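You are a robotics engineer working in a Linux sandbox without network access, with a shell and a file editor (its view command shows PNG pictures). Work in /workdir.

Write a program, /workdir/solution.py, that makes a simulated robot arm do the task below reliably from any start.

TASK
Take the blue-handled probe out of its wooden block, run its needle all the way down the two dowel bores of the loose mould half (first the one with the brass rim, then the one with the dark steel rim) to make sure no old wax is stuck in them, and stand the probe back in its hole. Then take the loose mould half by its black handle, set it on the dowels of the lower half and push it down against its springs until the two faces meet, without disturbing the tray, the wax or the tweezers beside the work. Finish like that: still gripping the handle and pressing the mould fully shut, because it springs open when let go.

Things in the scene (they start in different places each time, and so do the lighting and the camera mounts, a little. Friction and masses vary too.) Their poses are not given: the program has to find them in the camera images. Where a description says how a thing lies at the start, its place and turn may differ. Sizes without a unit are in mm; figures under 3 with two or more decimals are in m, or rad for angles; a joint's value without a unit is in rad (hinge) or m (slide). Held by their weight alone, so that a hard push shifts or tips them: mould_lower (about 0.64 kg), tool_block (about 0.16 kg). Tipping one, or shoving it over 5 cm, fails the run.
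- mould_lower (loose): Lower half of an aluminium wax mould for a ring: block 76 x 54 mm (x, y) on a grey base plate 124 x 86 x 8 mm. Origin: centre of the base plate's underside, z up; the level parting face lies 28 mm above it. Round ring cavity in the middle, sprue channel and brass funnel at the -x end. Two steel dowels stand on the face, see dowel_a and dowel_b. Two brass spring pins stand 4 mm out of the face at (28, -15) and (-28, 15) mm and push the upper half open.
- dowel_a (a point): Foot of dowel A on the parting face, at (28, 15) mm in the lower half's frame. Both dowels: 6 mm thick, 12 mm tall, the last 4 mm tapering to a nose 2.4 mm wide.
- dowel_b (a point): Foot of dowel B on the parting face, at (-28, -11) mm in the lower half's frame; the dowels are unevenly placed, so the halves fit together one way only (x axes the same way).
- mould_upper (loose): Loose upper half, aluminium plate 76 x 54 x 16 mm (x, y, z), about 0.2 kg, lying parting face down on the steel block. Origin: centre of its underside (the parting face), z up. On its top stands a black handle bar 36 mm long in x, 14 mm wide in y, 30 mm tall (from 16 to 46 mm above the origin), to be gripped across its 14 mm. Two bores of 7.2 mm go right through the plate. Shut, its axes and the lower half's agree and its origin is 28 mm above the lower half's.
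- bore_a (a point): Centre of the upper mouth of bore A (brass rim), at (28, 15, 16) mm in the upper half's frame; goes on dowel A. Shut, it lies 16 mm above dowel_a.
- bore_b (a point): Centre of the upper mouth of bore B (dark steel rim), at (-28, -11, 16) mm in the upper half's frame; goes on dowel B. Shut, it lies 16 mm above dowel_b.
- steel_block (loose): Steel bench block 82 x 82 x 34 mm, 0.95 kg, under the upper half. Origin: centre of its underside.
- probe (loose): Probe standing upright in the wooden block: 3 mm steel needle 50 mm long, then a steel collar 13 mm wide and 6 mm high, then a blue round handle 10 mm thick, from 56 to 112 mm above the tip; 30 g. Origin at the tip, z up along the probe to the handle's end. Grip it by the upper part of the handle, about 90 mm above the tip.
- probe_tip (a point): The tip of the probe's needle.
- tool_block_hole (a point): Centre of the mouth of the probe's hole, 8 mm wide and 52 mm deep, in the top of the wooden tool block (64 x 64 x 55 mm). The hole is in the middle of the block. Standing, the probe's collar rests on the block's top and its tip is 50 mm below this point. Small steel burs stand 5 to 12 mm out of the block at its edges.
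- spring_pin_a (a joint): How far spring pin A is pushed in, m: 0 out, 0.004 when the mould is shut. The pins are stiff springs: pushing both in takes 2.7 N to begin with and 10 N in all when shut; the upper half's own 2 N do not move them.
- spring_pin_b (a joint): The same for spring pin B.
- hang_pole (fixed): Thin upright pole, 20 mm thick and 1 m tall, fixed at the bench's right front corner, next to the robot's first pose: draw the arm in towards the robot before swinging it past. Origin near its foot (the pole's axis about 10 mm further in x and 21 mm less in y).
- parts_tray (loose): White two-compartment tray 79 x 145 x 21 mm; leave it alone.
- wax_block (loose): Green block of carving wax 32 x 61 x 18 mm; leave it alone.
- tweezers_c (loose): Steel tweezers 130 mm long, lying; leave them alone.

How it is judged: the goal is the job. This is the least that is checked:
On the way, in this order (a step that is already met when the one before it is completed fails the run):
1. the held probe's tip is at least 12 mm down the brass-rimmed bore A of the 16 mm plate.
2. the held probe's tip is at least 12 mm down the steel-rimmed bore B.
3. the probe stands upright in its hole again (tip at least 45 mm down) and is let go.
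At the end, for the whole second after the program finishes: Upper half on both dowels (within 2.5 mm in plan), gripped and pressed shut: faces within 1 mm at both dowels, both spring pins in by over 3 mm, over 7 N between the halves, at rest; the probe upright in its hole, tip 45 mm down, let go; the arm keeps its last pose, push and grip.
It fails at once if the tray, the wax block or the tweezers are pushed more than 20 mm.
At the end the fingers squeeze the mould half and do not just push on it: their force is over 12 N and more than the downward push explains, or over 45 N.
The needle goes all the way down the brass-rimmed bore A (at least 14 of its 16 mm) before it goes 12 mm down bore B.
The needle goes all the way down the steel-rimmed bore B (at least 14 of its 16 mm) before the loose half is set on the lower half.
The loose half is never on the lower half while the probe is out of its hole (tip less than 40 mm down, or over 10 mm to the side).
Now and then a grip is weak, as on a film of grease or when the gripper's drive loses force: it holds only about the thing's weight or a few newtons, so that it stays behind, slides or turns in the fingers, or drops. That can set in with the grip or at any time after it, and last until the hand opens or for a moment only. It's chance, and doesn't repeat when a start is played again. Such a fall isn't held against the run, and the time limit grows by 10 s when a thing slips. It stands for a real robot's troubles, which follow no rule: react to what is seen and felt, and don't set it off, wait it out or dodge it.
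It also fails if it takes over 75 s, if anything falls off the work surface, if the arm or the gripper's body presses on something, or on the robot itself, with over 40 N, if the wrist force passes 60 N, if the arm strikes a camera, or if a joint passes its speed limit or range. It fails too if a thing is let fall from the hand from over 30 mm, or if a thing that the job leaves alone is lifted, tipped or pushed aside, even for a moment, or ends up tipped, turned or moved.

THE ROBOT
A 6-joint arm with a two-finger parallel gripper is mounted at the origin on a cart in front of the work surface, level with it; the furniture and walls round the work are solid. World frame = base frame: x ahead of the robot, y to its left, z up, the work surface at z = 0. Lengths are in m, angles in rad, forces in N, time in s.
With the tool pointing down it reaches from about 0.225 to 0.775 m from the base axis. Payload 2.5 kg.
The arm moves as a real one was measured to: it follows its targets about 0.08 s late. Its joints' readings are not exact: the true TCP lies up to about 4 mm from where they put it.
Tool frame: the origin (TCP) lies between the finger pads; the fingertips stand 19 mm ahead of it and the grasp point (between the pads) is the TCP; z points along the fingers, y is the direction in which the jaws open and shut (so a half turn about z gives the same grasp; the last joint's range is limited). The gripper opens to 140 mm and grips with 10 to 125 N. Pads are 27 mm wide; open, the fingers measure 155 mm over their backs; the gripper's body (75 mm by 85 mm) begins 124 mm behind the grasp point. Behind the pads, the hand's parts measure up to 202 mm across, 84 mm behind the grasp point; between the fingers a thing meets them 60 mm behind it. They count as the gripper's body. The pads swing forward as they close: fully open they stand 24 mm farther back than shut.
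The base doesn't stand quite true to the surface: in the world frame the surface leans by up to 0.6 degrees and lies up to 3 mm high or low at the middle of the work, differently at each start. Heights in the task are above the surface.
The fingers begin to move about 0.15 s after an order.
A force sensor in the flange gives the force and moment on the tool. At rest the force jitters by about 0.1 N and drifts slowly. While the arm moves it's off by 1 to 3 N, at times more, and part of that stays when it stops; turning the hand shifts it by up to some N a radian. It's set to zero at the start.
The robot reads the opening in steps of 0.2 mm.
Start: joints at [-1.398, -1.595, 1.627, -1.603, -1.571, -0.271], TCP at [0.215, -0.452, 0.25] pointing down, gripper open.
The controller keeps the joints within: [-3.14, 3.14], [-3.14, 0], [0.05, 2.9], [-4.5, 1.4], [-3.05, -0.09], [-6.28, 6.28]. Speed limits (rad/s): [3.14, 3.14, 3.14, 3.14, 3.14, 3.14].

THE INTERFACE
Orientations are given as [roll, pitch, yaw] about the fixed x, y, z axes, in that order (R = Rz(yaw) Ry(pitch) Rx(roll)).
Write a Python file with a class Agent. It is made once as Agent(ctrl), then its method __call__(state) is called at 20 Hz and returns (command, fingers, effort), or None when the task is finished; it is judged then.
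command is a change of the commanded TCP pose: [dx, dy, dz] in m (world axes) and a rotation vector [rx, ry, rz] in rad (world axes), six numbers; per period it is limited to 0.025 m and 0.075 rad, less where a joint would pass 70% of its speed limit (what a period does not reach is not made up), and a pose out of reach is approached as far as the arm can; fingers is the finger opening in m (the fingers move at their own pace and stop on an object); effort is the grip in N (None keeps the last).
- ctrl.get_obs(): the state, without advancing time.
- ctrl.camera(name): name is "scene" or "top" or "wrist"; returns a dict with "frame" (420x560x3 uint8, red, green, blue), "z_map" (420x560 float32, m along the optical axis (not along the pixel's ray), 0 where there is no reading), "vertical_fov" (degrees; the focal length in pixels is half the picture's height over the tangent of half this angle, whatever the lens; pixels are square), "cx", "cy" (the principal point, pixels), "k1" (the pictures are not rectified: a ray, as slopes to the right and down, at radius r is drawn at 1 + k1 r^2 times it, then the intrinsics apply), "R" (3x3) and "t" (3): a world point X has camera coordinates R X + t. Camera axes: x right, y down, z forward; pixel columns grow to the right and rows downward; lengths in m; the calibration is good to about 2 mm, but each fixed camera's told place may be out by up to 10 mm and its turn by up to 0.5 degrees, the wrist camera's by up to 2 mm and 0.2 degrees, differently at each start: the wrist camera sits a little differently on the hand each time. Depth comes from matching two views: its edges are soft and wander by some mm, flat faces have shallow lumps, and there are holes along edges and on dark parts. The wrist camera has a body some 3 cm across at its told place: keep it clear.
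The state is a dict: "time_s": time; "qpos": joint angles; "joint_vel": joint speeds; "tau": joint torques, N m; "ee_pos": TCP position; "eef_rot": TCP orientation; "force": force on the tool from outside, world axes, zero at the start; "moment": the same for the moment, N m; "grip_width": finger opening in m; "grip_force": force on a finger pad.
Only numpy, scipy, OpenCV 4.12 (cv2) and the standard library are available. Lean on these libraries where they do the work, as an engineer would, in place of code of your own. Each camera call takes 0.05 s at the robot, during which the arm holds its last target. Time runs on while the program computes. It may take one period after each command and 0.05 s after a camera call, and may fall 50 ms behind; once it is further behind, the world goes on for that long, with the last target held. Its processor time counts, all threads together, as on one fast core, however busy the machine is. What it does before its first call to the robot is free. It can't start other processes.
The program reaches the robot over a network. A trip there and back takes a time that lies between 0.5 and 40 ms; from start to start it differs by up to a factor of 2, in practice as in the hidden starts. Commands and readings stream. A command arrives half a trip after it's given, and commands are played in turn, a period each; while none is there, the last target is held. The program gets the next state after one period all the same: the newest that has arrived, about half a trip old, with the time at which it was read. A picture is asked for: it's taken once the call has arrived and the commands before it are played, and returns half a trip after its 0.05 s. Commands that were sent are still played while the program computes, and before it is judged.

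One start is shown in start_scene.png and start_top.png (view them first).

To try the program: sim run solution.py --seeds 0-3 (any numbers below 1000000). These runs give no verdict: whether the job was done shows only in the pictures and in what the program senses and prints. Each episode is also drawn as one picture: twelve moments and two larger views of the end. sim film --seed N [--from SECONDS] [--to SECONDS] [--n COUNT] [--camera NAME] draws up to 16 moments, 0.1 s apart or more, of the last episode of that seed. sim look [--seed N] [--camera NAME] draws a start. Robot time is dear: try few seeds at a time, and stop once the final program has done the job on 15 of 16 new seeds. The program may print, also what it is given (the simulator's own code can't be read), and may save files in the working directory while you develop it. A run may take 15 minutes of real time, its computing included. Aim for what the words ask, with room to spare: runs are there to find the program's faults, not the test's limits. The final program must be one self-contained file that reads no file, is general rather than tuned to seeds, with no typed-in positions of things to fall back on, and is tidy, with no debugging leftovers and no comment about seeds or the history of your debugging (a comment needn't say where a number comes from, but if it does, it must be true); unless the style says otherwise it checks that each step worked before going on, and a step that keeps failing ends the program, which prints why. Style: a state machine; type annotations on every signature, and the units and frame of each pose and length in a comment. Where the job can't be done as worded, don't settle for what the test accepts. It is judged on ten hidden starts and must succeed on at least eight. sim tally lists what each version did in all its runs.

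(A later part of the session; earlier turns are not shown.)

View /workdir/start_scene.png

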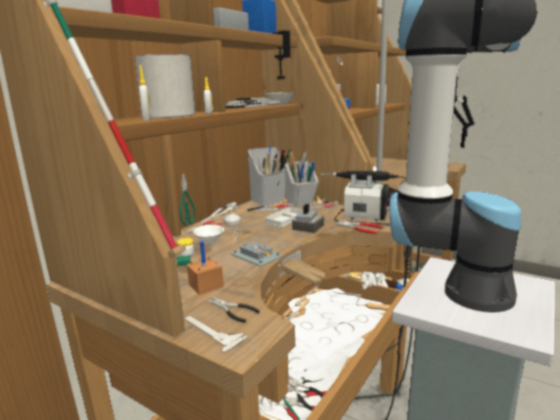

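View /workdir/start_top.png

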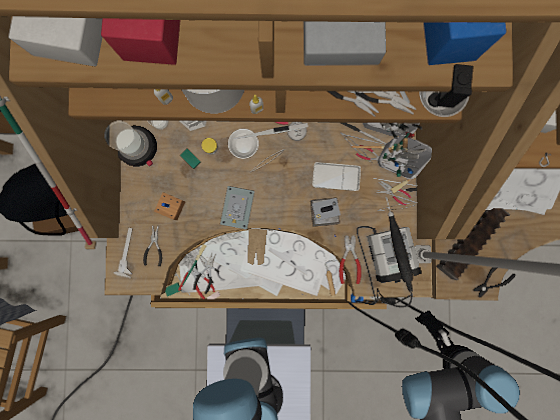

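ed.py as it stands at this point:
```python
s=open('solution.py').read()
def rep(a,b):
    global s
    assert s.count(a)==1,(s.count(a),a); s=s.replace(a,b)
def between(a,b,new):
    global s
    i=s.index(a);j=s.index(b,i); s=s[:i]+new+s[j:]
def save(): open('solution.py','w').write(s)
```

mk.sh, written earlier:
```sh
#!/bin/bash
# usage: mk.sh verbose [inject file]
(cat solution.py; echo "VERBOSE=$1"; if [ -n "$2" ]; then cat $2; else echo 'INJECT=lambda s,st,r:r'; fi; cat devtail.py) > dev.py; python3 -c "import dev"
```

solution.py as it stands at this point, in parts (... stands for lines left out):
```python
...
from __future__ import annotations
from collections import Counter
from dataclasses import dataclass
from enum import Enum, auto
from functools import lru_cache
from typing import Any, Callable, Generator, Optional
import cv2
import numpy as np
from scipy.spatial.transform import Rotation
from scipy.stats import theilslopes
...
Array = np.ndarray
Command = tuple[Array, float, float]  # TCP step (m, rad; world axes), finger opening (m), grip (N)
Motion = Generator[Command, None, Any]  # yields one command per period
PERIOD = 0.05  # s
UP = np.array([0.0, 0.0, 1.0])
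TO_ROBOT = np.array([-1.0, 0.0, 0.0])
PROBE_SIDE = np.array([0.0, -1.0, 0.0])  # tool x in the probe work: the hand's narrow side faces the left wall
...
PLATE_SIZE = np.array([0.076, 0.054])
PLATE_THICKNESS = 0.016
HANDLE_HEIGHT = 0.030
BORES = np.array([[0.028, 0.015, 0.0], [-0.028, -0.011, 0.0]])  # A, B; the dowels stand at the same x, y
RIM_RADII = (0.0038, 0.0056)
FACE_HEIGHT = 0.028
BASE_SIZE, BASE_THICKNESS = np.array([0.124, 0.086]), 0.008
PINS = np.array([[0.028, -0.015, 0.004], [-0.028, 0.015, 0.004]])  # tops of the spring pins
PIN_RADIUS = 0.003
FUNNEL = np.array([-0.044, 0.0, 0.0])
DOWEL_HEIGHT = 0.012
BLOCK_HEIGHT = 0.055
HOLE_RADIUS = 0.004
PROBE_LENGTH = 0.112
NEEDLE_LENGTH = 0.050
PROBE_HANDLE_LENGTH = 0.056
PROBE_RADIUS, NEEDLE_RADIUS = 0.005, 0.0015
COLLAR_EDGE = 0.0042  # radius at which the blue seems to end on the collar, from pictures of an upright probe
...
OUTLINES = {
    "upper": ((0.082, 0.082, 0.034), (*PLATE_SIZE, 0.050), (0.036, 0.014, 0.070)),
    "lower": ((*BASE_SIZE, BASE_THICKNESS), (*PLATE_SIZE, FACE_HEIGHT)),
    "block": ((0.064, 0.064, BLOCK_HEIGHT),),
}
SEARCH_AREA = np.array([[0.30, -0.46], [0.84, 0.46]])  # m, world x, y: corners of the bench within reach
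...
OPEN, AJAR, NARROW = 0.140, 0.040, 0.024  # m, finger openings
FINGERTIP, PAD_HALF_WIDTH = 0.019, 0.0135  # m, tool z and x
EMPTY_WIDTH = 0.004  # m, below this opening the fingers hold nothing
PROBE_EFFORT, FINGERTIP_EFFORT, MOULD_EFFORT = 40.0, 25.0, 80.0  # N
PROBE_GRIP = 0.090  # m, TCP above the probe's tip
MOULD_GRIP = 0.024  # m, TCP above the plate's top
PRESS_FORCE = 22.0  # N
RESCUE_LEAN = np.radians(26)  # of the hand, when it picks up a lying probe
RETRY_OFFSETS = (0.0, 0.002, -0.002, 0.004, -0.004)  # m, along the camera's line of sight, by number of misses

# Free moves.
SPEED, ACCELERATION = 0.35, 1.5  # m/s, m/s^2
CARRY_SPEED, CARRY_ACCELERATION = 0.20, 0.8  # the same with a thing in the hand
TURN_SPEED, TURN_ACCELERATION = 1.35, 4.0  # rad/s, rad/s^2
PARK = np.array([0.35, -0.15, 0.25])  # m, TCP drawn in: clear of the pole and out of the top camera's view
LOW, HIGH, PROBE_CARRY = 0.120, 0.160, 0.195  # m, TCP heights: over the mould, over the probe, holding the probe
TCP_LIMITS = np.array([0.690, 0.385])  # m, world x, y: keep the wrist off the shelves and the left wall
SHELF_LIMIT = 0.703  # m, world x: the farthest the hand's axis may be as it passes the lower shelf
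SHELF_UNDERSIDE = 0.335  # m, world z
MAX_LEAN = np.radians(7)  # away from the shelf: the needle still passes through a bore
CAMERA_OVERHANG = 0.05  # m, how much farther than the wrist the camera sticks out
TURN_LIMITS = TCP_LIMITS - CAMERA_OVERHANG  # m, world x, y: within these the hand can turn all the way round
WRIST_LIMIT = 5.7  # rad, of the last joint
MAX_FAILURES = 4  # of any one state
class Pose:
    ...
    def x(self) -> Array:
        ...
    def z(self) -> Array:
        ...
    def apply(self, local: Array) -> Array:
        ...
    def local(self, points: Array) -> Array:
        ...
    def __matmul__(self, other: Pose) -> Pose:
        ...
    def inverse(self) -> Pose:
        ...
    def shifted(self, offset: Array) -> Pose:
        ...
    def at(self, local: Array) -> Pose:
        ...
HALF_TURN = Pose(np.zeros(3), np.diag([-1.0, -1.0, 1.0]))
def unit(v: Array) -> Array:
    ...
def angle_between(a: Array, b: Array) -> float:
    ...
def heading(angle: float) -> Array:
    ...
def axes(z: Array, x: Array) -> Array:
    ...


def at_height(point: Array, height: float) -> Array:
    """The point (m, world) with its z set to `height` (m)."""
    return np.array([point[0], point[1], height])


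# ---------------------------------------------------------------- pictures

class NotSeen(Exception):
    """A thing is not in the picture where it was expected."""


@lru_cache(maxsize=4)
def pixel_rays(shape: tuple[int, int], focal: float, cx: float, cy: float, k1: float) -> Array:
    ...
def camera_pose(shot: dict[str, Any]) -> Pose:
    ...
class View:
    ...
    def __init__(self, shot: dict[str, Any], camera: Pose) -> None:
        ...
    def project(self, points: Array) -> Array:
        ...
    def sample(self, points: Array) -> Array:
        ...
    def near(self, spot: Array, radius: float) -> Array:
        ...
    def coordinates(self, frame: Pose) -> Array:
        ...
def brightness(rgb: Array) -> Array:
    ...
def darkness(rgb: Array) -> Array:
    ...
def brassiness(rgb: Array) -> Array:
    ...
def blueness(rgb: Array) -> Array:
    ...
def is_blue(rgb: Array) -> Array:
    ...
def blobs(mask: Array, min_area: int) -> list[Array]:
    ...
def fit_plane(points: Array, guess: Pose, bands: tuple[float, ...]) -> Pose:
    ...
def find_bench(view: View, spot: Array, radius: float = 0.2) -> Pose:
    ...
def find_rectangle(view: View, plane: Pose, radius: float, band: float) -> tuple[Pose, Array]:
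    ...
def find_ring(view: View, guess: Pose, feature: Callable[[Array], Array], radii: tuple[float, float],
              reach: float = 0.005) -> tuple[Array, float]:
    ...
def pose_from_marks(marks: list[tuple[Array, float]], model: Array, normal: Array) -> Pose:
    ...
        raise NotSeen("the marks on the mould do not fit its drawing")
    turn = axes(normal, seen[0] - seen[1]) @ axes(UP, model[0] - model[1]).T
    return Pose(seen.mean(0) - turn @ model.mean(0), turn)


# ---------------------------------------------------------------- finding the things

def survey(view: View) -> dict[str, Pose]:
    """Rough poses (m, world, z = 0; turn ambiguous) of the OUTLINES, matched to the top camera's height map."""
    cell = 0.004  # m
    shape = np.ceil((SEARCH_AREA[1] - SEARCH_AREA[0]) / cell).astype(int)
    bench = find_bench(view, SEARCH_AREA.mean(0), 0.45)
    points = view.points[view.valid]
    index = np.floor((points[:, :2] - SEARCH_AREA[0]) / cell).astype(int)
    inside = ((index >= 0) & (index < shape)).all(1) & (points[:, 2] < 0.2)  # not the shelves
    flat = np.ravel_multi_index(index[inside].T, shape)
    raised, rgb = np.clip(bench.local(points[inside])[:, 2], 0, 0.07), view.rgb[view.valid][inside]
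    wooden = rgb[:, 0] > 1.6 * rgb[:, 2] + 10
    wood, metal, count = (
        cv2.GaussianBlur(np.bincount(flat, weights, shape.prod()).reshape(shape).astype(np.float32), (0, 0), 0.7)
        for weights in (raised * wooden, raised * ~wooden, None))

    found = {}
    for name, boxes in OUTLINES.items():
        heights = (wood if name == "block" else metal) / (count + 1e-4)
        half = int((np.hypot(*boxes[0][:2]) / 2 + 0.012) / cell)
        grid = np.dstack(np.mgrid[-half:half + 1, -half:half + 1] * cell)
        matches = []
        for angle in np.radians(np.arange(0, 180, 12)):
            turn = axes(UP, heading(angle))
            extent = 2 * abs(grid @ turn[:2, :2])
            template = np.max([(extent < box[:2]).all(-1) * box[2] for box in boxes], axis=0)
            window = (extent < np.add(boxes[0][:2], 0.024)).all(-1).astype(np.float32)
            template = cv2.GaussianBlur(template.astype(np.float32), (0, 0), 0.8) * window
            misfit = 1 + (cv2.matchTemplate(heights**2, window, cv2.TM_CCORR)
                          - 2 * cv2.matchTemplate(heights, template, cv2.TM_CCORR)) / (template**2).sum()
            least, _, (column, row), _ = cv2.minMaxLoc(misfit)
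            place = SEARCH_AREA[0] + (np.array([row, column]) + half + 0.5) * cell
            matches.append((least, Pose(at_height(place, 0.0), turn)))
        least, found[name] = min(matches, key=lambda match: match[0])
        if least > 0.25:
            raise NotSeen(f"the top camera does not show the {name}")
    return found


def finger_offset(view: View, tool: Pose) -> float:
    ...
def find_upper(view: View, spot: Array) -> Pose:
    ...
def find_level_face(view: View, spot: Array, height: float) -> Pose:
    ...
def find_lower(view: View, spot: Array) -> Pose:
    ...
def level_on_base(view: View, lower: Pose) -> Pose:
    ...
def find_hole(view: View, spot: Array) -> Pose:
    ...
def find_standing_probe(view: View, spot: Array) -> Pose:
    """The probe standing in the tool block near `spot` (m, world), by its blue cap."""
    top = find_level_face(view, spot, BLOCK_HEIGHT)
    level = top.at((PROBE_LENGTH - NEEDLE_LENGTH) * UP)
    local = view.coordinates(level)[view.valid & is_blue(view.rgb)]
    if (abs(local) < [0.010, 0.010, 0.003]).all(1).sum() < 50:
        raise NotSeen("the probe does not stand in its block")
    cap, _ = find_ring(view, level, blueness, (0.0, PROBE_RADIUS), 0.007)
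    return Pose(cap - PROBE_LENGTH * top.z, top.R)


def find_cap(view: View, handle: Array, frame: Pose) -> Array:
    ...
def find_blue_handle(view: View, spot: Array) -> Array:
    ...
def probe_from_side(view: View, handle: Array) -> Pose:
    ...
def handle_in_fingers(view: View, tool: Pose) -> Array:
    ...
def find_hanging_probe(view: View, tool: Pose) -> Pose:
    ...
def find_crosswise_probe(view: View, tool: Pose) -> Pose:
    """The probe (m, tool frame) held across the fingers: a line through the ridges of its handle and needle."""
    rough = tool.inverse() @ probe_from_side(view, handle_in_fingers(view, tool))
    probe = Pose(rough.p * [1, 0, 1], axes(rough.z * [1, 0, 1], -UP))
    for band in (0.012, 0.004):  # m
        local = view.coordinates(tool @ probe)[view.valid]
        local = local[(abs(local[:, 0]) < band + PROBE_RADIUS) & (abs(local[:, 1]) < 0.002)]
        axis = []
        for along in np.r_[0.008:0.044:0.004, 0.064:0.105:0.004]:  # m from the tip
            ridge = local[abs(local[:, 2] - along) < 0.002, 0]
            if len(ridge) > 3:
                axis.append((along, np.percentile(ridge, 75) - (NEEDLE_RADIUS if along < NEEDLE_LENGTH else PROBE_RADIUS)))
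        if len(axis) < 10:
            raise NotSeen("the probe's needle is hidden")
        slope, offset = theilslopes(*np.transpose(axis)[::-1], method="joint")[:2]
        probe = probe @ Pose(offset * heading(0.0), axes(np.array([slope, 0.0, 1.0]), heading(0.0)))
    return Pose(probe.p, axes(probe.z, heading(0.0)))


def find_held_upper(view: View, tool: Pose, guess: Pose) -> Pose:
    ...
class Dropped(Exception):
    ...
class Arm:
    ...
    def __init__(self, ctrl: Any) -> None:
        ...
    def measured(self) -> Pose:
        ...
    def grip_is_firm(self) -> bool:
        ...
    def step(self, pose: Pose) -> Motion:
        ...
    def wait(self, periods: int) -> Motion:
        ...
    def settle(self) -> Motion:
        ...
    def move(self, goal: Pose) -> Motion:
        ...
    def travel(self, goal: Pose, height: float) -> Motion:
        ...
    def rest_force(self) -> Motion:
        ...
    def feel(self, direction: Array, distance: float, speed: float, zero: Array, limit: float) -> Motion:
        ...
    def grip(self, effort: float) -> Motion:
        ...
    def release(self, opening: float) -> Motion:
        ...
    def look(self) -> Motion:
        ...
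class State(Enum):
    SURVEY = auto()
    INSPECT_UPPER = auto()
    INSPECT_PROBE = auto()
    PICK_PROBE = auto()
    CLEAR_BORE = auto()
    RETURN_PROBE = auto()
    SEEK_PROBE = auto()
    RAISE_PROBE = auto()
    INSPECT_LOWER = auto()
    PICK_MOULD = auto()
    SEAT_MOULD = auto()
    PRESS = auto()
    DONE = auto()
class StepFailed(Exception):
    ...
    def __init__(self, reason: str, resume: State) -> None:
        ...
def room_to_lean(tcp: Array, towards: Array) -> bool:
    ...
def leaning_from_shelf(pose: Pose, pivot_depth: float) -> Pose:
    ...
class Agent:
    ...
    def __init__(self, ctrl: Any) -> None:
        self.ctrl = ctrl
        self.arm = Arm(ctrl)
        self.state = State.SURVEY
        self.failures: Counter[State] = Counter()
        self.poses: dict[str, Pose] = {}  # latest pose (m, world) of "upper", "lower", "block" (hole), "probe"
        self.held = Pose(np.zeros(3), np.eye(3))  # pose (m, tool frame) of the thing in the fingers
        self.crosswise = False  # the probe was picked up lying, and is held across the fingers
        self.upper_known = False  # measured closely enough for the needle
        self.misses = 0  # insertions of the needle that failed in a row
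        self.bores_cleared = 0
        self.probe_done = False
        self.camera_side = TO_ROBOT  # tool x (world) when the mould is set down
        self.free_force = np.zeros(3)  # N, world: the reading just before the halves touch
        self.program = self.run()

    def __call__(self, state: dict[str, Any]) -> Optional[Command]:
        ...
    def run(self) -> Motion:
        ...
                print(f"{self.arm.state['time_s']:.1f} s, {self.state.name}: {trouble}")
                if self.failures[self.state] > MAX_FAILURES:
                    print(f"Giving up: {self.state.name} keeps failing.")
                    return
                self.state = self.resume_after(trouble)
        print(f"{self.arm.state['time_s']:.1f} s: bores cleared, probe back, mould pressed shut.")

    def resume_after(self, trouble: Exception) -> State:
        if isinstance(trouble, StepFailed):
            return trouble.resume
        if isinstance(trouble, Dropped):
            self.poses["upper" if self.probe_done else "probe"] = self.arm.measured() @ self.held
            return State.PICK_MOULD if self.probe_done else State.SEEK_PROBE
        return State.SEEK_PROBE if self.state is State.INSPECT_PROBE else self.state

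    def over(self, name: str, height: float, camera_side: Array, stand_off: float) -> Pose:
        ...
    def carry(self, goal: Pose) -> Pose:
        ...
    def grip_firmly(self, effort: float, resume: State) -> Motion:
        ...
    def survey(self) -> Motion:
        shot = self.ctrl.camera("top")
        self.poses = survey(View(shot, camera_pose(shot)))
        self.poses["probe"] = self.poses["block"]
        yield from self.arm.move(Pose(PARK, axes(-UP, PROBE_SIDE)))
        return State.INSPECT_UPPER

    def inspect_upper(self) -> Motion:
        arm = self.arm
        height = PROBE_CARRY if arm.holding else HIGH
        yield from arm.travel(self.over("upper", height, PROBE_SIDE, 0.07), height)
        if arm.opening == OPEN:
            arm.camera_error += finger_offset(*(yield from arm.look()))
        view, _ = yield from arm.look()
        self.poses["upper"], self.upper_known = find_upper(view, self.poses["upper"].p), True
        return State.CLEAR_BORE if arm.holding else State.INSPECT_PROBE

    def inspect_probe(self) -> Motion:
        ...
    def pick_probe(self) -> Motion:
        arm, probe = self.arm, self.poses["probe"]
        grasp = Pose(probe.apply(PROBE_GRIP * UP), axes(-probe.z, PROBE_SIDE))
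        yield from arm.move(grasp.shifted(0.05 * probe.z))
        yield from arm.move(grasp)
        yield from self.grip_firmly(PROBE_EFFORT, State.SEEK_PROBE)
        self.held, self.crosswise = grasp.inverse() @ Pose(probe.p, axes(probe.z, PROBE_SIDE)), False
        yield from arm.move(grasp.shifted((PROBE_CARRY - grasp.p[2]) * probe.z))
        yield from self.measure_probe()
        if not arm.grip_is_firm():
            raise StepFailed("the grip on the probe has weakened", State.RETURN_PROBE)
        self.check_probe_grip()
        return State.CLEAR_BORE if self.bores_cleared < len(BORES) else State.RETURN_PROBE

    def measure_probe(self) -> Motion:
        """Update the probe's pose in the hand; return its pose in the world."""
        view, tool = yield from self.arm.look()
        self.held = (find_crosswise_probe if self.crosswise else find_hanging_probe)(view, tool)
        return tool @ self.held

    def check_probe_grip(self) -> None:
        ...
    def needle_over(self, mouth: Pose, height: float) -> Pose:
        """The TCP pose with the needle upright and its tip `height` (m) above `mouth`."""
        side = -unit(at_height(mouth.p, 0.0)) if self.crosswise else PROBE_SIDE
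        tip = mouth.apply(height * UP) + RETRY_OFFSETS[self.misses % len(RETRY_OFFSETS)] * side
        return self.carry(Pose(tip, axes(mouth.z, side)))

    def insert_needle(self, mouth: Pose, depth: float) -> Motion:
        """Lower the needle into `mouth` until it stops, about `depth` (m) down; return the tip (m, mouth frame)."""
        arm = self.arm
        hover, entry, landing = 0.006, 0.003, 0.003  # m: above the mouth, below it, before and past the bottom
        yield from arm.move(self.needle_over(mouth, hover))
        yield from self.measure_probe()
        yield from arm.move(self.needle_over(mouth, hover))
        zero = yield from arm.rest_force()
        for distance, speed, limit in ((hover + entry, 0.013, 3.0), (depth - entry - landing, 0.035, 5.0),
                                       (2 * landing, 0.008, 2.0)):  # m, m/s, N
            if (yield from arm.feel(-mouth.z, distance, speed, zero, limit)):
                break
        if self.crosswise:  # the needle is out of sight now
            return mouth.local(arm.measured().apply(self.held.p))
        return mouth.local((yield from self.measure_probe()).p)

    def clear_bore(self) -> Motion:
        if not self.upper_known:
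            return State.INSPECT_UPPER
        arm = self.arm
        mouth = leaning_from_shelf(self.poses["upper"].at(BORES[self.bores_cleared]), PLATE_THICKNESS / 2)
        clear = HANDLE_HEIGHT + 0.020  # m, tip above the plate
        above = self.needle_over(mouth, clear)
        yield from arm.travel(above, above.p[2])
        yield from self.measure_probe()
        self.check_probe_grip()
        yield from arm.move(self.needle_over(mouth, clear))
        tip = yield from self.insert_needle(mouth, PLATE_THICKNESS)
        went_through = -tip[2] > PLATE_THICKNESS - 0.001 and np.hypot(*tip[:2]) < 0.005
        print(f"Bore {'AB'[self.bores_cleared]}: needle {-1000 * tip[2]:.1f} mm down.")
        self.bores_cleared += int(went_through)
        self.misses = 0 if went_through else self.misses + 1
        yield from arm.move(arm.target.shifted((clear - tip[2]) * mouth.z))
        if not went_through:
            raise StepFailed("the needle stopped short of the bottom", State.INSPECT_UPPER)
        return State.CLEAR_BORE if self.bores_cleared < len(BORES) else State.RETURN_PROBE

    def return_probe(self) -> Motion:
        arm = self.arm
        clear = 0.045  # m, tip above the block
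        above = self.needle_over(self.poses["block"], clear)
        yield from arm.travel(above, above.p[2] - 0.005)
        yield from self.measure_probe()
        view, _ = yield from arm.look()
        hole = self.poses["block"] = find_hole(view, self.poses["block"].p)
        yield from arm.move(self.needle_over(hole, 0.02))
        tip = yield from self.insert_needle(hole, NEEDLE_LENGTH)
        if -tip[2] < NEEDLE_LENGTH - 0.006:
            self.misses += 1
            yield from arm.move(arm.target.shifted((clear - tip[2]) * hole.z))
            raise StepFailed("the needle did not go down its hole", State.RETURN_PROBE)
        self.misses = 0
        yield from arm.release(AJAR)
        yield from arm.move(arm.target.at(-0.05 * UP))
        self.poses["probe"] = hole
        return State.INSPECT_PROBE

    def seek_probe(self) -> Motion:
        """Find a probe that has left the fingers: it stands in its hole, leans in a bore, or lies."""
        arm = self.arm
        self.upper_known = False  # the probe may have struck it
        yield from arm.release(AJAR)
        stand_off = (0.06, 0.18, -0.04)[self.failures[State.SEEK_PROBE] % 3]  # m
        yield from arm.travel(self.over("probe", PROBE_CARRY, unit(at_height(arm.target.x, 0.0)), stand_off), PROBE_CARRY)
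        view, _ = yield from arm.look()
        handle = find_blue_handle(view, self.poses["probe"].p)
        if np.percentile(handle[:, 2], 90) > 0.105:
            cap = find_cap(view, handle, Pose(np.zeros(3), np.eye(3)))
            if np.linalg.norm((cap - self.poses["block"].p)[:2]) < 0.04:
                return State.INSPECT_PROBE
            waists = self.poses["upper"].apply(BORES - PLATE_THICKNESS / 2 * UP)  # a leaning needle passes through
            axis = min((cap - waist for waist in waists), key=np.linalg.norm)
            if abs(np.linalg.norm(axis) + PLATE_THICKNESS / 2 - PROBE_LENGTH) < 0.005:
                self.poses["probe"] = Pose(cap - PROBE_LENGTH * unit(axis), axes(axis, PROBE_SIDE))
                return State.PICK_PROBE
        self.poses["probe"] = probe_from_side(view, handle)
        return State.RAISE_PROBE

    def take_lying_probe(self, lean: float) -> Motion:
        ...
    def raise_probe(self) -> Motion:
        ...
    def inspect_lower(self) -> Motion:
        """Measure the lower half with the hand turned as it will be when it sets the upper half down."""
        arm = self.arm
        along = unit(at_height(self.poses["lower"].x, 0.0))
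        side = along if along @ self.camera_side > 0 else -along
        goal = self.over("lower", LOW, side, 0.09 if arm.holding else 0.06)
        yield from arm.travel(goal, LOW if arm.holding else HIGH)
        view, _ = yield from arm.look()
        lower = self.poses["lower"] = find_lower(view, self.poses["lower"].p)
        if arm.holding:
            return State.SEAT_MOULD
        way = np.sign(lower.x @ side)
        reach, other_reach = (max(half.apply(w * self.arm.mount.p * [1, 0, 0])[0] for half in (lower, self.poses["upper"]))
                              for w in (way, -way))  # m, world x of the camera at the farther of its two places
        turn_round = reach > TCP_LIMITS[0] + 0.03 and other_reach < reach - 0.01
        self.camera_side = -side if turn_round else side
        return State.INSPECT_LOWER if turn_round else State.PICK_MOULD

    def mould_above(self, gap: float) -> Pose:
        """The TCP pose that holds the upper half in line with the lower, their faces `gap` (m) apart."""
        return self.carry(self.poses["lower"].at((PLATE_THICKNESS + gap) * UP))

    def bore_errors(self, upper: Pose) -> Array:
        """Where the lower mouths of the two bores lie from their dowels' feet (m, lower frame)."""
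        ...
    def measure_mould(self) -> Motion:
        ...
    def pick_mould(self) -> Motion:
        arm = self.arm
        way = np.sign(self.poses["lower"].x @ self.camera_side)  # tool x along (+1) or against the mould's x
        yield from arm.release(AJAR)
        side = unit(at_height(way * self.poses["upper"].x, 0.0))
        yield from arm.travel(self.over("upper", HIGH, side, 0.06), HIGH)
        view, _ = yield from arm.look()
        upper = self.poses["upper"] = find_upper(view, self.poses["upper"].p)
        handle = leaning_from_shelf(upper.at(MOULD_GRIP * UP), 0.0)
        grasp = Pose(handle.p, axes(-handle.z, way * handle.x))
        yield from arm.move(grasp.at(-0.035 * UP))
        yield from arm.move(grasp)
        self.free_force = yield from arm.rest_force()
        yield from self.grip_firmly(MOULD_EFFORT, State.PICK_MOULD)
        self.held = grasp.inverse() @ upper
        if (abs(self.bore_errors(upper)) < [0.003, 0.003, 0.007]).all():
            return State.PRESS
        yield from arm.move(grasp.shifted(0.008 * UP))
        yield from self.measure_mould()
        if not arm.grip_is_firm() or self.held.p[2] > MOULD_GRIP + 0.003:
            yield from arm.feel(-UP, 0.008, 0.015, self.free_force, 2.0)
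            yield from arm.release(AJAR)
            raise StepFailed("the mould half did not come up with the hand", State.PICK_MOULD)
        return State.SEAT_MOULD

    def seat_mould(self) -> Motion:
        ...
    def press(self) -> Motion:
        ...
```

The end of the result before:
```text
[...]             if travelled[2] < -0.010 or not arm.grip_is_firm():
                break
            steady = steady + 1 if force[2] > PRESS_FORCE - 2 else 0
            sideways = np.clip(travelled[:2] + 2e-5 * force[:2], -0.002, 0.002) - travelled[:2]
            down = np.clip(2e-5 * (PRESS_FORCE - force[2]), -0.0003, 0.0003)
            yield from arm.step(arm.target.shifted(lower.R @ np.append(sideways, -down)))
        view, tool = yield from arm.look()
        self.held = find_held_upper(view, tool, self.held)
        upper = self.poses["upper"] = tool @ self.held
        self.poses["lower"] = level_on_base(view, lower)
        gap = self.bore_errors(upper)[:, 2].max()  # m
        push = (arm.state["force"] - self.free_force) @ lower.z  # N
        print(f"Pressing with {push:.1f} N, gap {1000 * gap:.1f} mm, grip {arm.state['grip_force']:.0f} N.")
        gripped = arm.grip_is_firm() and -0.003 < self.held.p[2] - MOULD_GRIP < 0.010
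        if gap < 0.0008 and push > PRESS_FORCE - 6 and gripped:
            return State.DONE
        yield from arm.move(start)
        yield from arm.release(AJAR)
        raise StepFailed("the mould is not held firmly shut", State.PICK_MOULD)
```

```bash
cd /workdir; python3 - <<'E'
from ed import *
rep("def survey(view: View)","def find_outlines(view: View)")
rep("self.poses = survey(View","self.poses = find_outlines(View")
rep('''                axis.append((along, np.percentile(ridge, 75) - (NEEDLE_RADIUS if along < NEEDLE_LENGTH else PROBE_RADIUS)))
''','''                radius = NEEDLE_RADIUS if along < NEEDLE_LENGTH else PROBE_RADIUS
                axis.append((along, np.percentile(ridge, 75) - radius))
''')
rep('''        yield from arm.travel(self.over("probe", PROBE_CARRY, unit(at_height(arm.target.x, 0.0)), stand_off), PROBE_CARRY)
''','''        yield from arm.travel(self.over("probe", PROBE_CARRY, level(arm.target.x), stand_off), PROBE_CARRY)
''')
rep('along = unit(at_height(self.poses["lower"].x, 0.0))','along = level(self.poses["lower"].x)')
rep('side = unit(at_height(way * self.poses["upper"].x, 0.0))','side = level(way * self.poses["upper"].x)')
rep('-unit(at_height(mouth.p, 0.0))','-level(mouth.p)')
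rep("# ---------------------------------------------------------------- pictures",'''def level(direction: Array) -> Array:
    """The level unit vector that points the same way in plan (world)."""
    return unit(at_height(direction, 0.0))


# ---------------------------------------------------------------- pictures''')
rep('''    level = top.at((PROBE_LENGTH - NEEDLE_LENGTH) * UP)
    local = view.coordinates(level)''','''    expected = top.at((PROBE_LENGTH - NEEDLE_LENGTH) * UP)
    local = view.coordinates(expected)''')
rep("find_ring(view, level, blueness","find_ring(view, expected, blueness")
between("        way = np.sign(lower.x @ side)\n","        turn_round =",'''        way = np.sign(lower.x @ side)  # tool x along (+1) or against the mould's x
        reach, other_reach = self.camera_reach(way), self.camera_reach(-way)
''')
rep("turn_round = reach > TCP_LIMITS[0] + 0.03 and other_reach < reach - 0.01","turn_round = reach > SHELF_LIMIT + 0.015 and other_reach < reach - 0.01  # keeps the camera off the shelf")
rep("    def mould_above(",'''    def camera_reach(self, way: float) -> float:
        """How far out (m, world x) the camera gets over either half, with tool x along `way` times the mould's x."""
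        return max(half.p[0] + way * self.arm.mount.p[0] * half.x[0]
                   for half in (self.poses["lower"], self.poses["upper"]))

    def mould_above(''')
rep('''        if not went_through:
            raise StepFailed("the needle stopped short of the bottom", State.INSPECT_UPPER)
        return State.CLEAR_BORE if self.bores_cleared < len(BORES) else State.RETURN_PROBE
''','''        yield from self.measure_probe()
        if self.bores_cleared == len(BORES):
            return State.RETURN_PROBE
        self.check_probe_grip()
        if not went_through:
            raise StepFailed("the needle stopped short of the bottom", State.INSPECT_UPPER)
        return State.CLEAR_BORE
''')
rep('''        self.check_probe_grip()
        return State.CLEAR_BORE if self.bores''','''        self.check_probe_grip()
        return State.CLEAR_BORE if self.bores''')
for name,doc in dict(survey="Find the things roughly, then draw the arm in past the pole.",inspect_upper="Measure the upper half, with the hand turned as it will be for the needle.",
  pick_probe="Grip the probe along its axis and draw it out.",clear_bore="Run the needle down the next bore to the steel block beneath, and out again.",
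  return_probe="Stand the probe in its hole and let go.",pick_mould="Grip the upper half wherever it lies, and lift it a little unless it is already on the dowels.",
  seat_mould="Carry the upper half over the dowels and lower it onto the spring pins.").items():
    rep("    def %s(self) -> Motion:\n"%name,'    def %s(self) -> Motion:\n        """%s"""\n'%(name,doc))
rep("    def resume_after(self, trouble: Exception) -> State:\n",'    def resume_after(self, trouble: Exception) -> State:\n        """The state to go on from after `trouble` in the present one."""\n')
rep("        elif" if False else "        if arm.opening == OPEN:\n","        if arm.opening == OPEN:  # the wide-open fingers show where the camera really sits\n")
save()
E
awk 'length>120{print FILENAME":"FNR": "length}' solution.py
python3 - <<'E'
import pickle,glob,os,numpy as np
for f in sorted(glob.glob('d/run*'),key=os.path.getmtime)[-4:]:
    D=pickle.load(open(f,'rb'));L={s['time_s']:(s,p) for g,s,p in D['log']}
    print([round(float(np.linalg.norm(L[t][0]['ee_pos'][:2]-D['log'][max(i for i,l in enumerate(D['log']) if l[1]['time_s']<t)][2][:2])*1e3),2) for t,tag,n,c in D['shots'][2:]])
E
cat > inj3.py <<'E'
def INJECT(s,st,r):
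    # development only: the probe stays behind in bore A, later drops on the way back
    d=s.__dict__.setdefault('inj',{}); t=s.cc.t
    if 'a' not in d and s.bores_cleared==1: d['a']=t
    if 'b' not in d and s.bores_cleared==2 and s.cc.tag=='return_probe' and t>s.t0+.6 and LATE: d['b']=t
    for k,w,T in(('a',.0108,.7),('b',.016,.3)):
        if k in d and t<d[k]+T: return r[0],w,r[2]
    return r
LATE=1
E
./mk.sh 0 inj3.py && sim run dev.py --seeds 17-19
```

```text
[0.08, 0.08, 0.16, 0.04, 0.11, 0.06, 0.17, 0.05, 0.06, 0.16, 0.11, 0.11, 0.06, 0.38, 0.1, 0.09, 0.11, 0.04, 0.16, 0.18, 0.06, 1.19]
[0.08, 0.08, 0.17, 0.04, 0.11, 0.07, 0.17, 0.03, 0.07, 0.18, 0.1, 0.1, 0.06, 0.27, 0.1, 0.1, 0.23, 0.06, 0.15, 0.2, 0.07, 1.19]
[0.1, 0.1, 0.14, 0.04, 0.09, 0.06, 0.12, 0.08, 0.06, 0.13, 0.1, 0.1, 0.06, 0.42, 0.1, 0.1, 0.04, 0.06, 0.14, 0.2, 0.02, 1.27]
[0.07, 0.07, 0.22, 0.04, 0.07, 0.07, 0.12, 0.1, 0.14, 0.06, 0.13, 0.06, 0.12, 0.14, 0.06, 0.14, 0.13, 0.13, 0.05, 0.2, 0.14, 0.1, 0.1, 0.03, 0.06, 0.12, 0.17, 0.03, 1.24]
seed 17: ran (34.3 s, 0.12 s of it while the program computed)
  peaks (forces smoothed over 0.04 s; joint_speed as a share of its limit): {'wrist_N': 6.57, 'joint_speed': 0.42}
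  printed:
    Bore A: needle 16.7 mm down.
        grip clear_bore 13.73 0.0 0.01081
    14.2 s, CLEAR_BORE: the probe has slipped in the fingers
    14.3 s, RETURN_PROBE: it is no longer between the fingers
        grip seek_probe 14.4 0.0 0.0
    17.7 s, PICK_PROBE: the probe has slipped in the fingers
    24.0 s, RETURN_PROBE: the needle did not go down its hole
    26.9 s, RETURN_PROBE: the needle did not go down its hole
    29.9 s, RETURN_PROBE: the needle did not go down its hole
    33.0 s, RETURN_PROBE: the needle did not go down its hole
    Giving up: RETURN_PROBE keeps failing.
     survey@0.1 inspect_upper@1.4 inspect_probe@2.5 pick_probe@4.7 clear_bore@6.9 return_probe@14.2 seek_probe@14.3 pick_probe@15.4 return_probe@17.7 return_probe@24.0 return_probe@26.9 return_probe@29.9
    d/run_14_28026.pkl
seed 18: ran (62.83 s)
  peaks (forces smoothed over 0.04 s; joint_speed as a share of its limit): {'wrist_N': 18.84, 'joint_speed': 0.7}
  printed:
    Bore A: needle 17.2 mm down.
        grip clear_bore 10.45 0.0 0.01081
    10.9 s, CLEAR_BORE: the probe has slipped in the fingers
    11.1 s, RETURN_PROBE: it is no longer between the fingers
        grip seek_probe 11.11 0.0 0.0
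    Bore B: needle 17.4 mm down.
        grip return_probe 20.76 0.0 0.015870000000000002
    21.1 s, RETURN_PROBE: it is no longer between the fingers
        grip seek_probe 21.11 0.0 0.0
    Pressing with 21.2 N, gap 0.1 mm, grip 82 N.
    61.5 s: bores cleared, probe back, mould pressed shut.
     survey@0.1 inspect_upper@1.3 inspect_probe@3.1 pick_probe@3.9 clear_bore@6.1 return_probe@10.9 seek_probe@11.1 pick_probe@12.0 clear_bore@14.3 inspect_upper@14.3 clear_bore@15.1 return_probe@19.9 seek_probe@21.1 raise_probe@22.0 seek_probe@31.2 raise_probe@32.8 return_probe@39.8 inspect_probe@46.6 inspect_lower@48.9 pick_mould@51.1 seat_mould@55.1 press@59.5
    d/run_-134_28097.pkl
seed 19: ran (63.93 s, 0.17 s of it while the program computed)
  peaks (forces smoothed over 0.04 s; joint_speed as a share of its limit): {'wrist_N': 22.39, 'joint_speed': 0.7}
  printed:
    Bore A: needle 17.8 mm down.
        grip clear_bore 11.08 0.0 0.01081
    11.6 s, CLEAR_BORE: the probe has slipped in the fingers
    11.7 s, RETURN_PROBE: it is no longer between the fingers
        grip seek_probe 11.74 0.0 0.0
        grip pick_probe 14.6 8.9943328499794 0.009430000000000001
    14.9 s, PICK_PROBE: the grip on the probe has weakened
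        grip return_probe 20.46 7.439359724521637 0.00966
    Bore B: needle 17.5 mm down.
        grip return_probe 30.16 0.0 0.015870000000000002
    30.4 s, RETURN_PROBE: the probe is not between the fingers
    30.5 s, RETURN_PROBE: it is no longer between the fingers
        grip seek_probe 30.57 0.0 0.0
    Pressing with 21.0 N, gap 0.0 mm, grip 81 N.
    62.6 s: bores cleared, probe back, mould pressed shut.
     survey@0.1 inspect_upper@1.5 inspect_probe@3.2 pick_probe@4.1 clear_bore@6.3 return_probe@11.6 seek_probe@11.7 pick_probe@12.6 return_probe@14.9 inspect_probe@21.1 pick_probe@21.7 clear_bore@23.9 inspect_upper@23.9 clear_bore@24.8 return_probe@29.3 return_probe@30.4 seek_probe@30.5 raise_probe@31.4 return_probe@40.8 inspect_probe@47.6 inspect_lower@49.8 pick_mould@51.8 seat_mould@56.2 press@60.6
    d/run_-134_28110.pkl
seed 17 drawn, picture: /workdir/pics/film_63_17.png
seed 18 drawn, picture: /workdir/pics/film_63_18.png
seed 19 drawn, picture: /workdir/pics/film_63_19.png
3 run
```

```bash
cd /workdir; python3 - <<'E'
from solution import *
import pickle
np.set_printoptions(precision=2,suppress=True,linewidth=170)
D=pickle.load(open('d/run_14_28026.pkl','rb'));ims=[]
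for t,tag,n,c in D['shots']:
    if t>14:
        T=camera_pose(c)@Pose(*D['mount']).inverse();v=View(c,camera_pose(c).shifted(-D['err']*T.R[:,1]))
        im=cv2.resize(c['frame'][150:330,220:360,::-1],None,fx=2.8,fy=2.8,interpolation=cv2.INTER_CUBIC)
        try:
            h=find_hanging_probe(v,T);print(t,tag,h.p*1e3,h.apply(UP*.112)*1e3,h.z*57.3,(T@h).p*1e3)
            for z in(0,.056,.112): cv2.circle(im,tuple(np.int32((v.project((T@h).apply(UP*z))-[220,150]+.5)*2.8)),2,(0,0,255),-1)
        except Exception as e: print(t,e)
        cv2.putText(im,'%.1f'%t,(5,20),0,.7,(0,0,255),2);ims.append(im)
print(D['poses']['block'][0])
ims=(ims+[ims[0]*0]*10)[:10]
cv2.imwrite('a.png',np.vstack([np.hstack(ims[i:i+5]) for i in(0,5)]))
for g,s,p in D['log'][::2]:
    if 15.4<s['time_s']<17.8: print(round(s['time_s'],1),s['ee_pos']*1e3,s['grip_width'],round(s['grip_force']),s['force'])
E
```

View /workdir/a.png

```text
14.2333 clear_bore [-19.7   -0.   121.05] [ 4.92  0.   11.79] [ 12.6   0.  -55.9] [ 585.78 -277.66   67.62]
15.4 seek_probe [ 80.     0.   162.47] [46.13  0.   55.71] [-17.33  -0.   -54.62] [ 585.82 -297.43   32.7 ]
17.7167 pick_probe [58.54  0.   74.04] [  1.87   0.   -22.56] [-29.    -0.   -49.42] [ 583.89 -314.56  104.99]
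21.275 return_probe [58.35  0.   73.68] [  2.1    0.   -23.17] [-28.78  -0.   -49.55] [584.99 330.13 104.44]
21.275 return_probe [58.4   0.   73.58] [  2.14   0.   -23.27] [-28.78  -0.   -49.55] [585.04 330.03 104.52]
22.2 return_probe [58.4   0.   73.58] [  2.15   0.   -23.27] [-28.78  -0.   -49.55] [584.08 330.43  63.01]
23.4083 return_probe [59.04  0.   73.3 ] [  2.02   0.   -23.1 ] [-29.17  -0.   -49.32] [584.46 330.21  55.98]
24.225 return_probe [58.44  0.   73.63] [  2.1    0.   -23.17] [-28.82  -0.   -49.52] [584.34 329.13 102.04]
24.225 return_probe [58.38  0.   73.74] [  2.04   0.   -23.06] [-28.82  -0.   -49.52] [584.31 329.25 101.98]
25.15 return_probe [58.4   0.   73.63] [  2.14   0.   -23.21] [-28.78  -0.   -49.55] [584.13 328.49  62.9 ]
26.3583 return_probe [59.03  0.   73.21] [  2.1    0.   -23.24] [-29.13  -0.   -49.35] [584.49 328.07  56.04]
27.225 return_probe [58.46  0.   73.6 ] [  2.13   0.   -23.2 ] [-28.82  -0.   -49.52] [584.32 333.11 101.89]
27.225 return_probe [58.41  0.   73.71] [  2.08   0.   -23.09] [-28.82  -0.   -49.52] [584.33 333.24 101.82]
28.15 return_probe [58.44  0.   73.63] [  2.1    0.   -23.17] [-28.82  -0.   -49.52] [584.07 332.51  62.92]
29.3667 return_probe [59.05  0.   73.32] [  2.04   0.   -23.09] [-29.17  -0.   -49.32] [584.31 332.08  55.81]
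30.2833 return_probe [58.39  0.   73.64] [  2.13   0.   -23.2 ] [-28.78  -0.   -49.55] [584.33 327.14 102.07]
30.2833 return_probe [58.46  0.   73.53] [  2.12   0.   -23.27] [-28.82  -0.   -49.52] [584.31 327.04 102.13]
31.2083 return_probe [58.4   0.   73.63] [  2.14   0.   -23.22] [-28.78  -0.   -49.55] [584.16 326.43  62.94]
32.425 return_probe [58.98  0.   73.24] [  2.14   0.   -23.26] [-29.08  -0.   -49.37] [584.51 326.11  56.06]
[0.58 0.33 0.06]
15.5 [ 585.63 -217.6   195.  ] 0.04002 0 [0.87 0.26 0.28]
15.6 [ 585.99 -219.54  193.91] 0.04002 0 [0.81 1.88 0.74]
15.7 [ 587.18 -227.62  189.72] 0.04002 0 [0.12 2.37 0.92]
15.8 [ 589.33 -242.67  181.82] 0.04002 0 [2.06 0.07 1.1 ]
15.9 [ 591.21 -258.94  172.71] 0.04002 0 [ 2.36 -1.13  0.27]
16.0 [ 592.24 -268.64  166.95] 0.04002 0 [ 1.84 -1.38 -0.09]
16.1 [ 592.53 -271.31  164.15] 0.04002 0 [ 1.81 -0.46  2.32]
16.2 [ 591.34 -268.29  154.16] 0.04002 0 [ 2.13 -0.64  3.28]
16.3 [ 588.12 -262.01  133.62] 0.04002 0 [ 1.04  1.3  -1.19]
16.4 [ 585.83 -257.84  120.33] 0.04002 0 [ 0.88  0.76 -0.3 ]
16.5 [ 585.68 -257.33  118.21] 0.04002 0 [1.3  0.01 1.17]
16.6 [ 585.78 -257.44  118.26] 0.01978 0 [1.23 0.03 1.27]
16.7 [ 585.75 -257.46  118.3 ] 0.00805 40 [1.51 0.43 1.03]
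16.8 [ 585.76 -257.43  118.26] 0.00805 40 [1.3  0.35 1.15]
16.9 [ 585.76 -257.44  118.26] 0.00805 40 [1.45 0.26 1.27]
17.0 [ 585.77 -257.6   118.85] 0.00805 40 [1.   0.43 0.2 ]
17.1 [ 586.52 -259.04  124.36] 0.00805 40 [ 1.19  1.79 -1.09]
17.2 [ 588.46 -262.81  137.36] 0.00805 40 [ 0.42  1.28 -1.5 ]
17.3 [ 591.25 -268.2   155.67] 0.00805 40 [ 1.04  0.12 -0.47]
17.4 [ 593.99 -273.52  173.85] 0.00805 40 [1.17 0.46 1.41]
17.5 [ 595.8  -277.11  186.17] 0.00805 40 [1.65 1.18 1.72]
17.6 [ 596.46 -278.47  190.94] 0.00805 40 [0.43 0.32 1.19]
17.7 [ 596.42 -278.48  191.31] 0.00805 40 [0.47 1.49 0.54]
```

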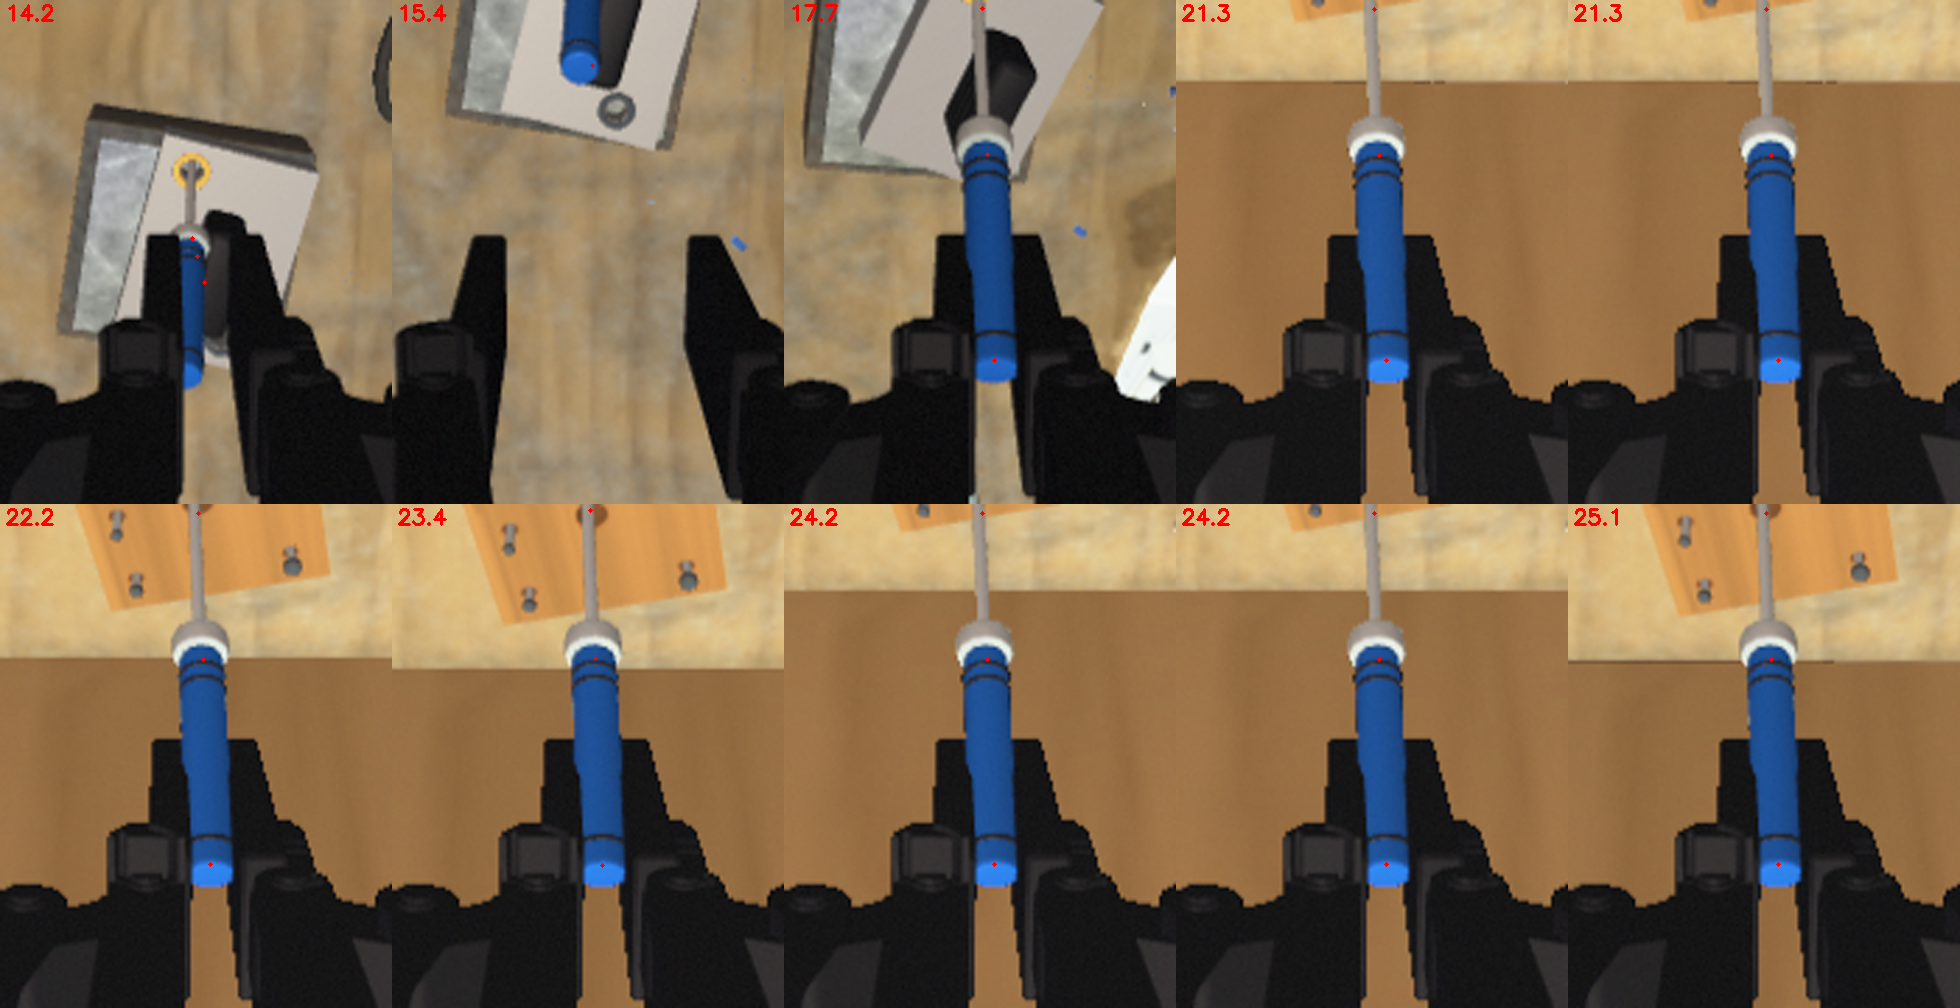

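```bash
cd /workdir; python3 - <<'E'
from ed import *
rep('''            axis = min((cap - waist for waist in waists), key=np.linalg.norm)
''','''            axis = min(cap - waists, key=lambda line: angle_between(line, cap - handle.mean(0)))
''')
rep('''        self.held = (find_crosswise_probe if self.crosswise else find_hanging_probe)(view, tool)
''','''        if not self.crosswise:
            self.held = find_hanging_probe(view, tool)
            self.crosswise = -self.held.z[0] > np.sin(CROSSWISE_SWING)
        if self.crosswise:
            self.held = find_crosswise_probe(view, tool)
''')
rep("RETRY_OFFSETS =","CROSSWISE_SWING = np.radians(15)  # of the probe in the fingers, from which on the camera sees it from the side\nRETRY_OFFSETS =")
rep("# the probe was picked up lying, and is held across the fingers","# the probe is held across the fingers: it was picked up lying, or has swung")
save()
E
python3 - <<'E'
from solution import *
import pickle,glob
np.set_printoptions(precision=2,suppress=True,linewidth=170)
for f in ('d/run_14_28026.pkl','d/run_-134_28097.pkl','d/run_-134_28110.pkl'):
  D=pickle.load(open(f,'rb'));U=None
  for t,tag,n,c in D['shots'][2:]:
    T=camera_pose(c)@Pose(*D['mount']).inverse();v=View(c,camera_pose(c).shifted(-D['err']*T.R[:,1]))
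    if tag=='inspect_upper' and t<5: U=find_upper(v,T.p+[0,-.07,0])
    if tag=='seek_probe' and t<16:
        h=find_blue_handle(v,U.p);cap=find_cap(v,h,Pose(np.zeros(3),np.eye(3)))
        print(t,[(np.degrees(angle_between(l,cap-h.mean(0))).round(1),np.linalg.norm(l).round(4)) for l in cap-U.apply(BORES-.008*UP)])
    if '14_' in f and 17<t<23:
        h=find_crosswise_probe(v,T);print(t,h.p*1e3,h.z*57.3)
E
```

```text
15.4 [(np.float64(6.3), np.float64(0.1035)), (np.float64(40.9), np.float64(0.1029))]
17.7167 [60.78  0.   69.58] [-32.31   0.   -47.32]
21.275 [59.97  0.   68.41] [-32.22   0.   -47.39]
21.275 [60.53  0.   69.26] [-32.28   0.   -47.34]
22.2 [61.55  0.   70.2 ] [-32.4    0.   -47.26]
11.9583 [(np.float64(4.2), np.float64(0.1029)), (np.float64(21.6), np.float64(0.1355))]
12.6417 [(np.float64(3.6), np.float64(0.103)), (np.float64(37.2), np.float64(0.1053))]
```

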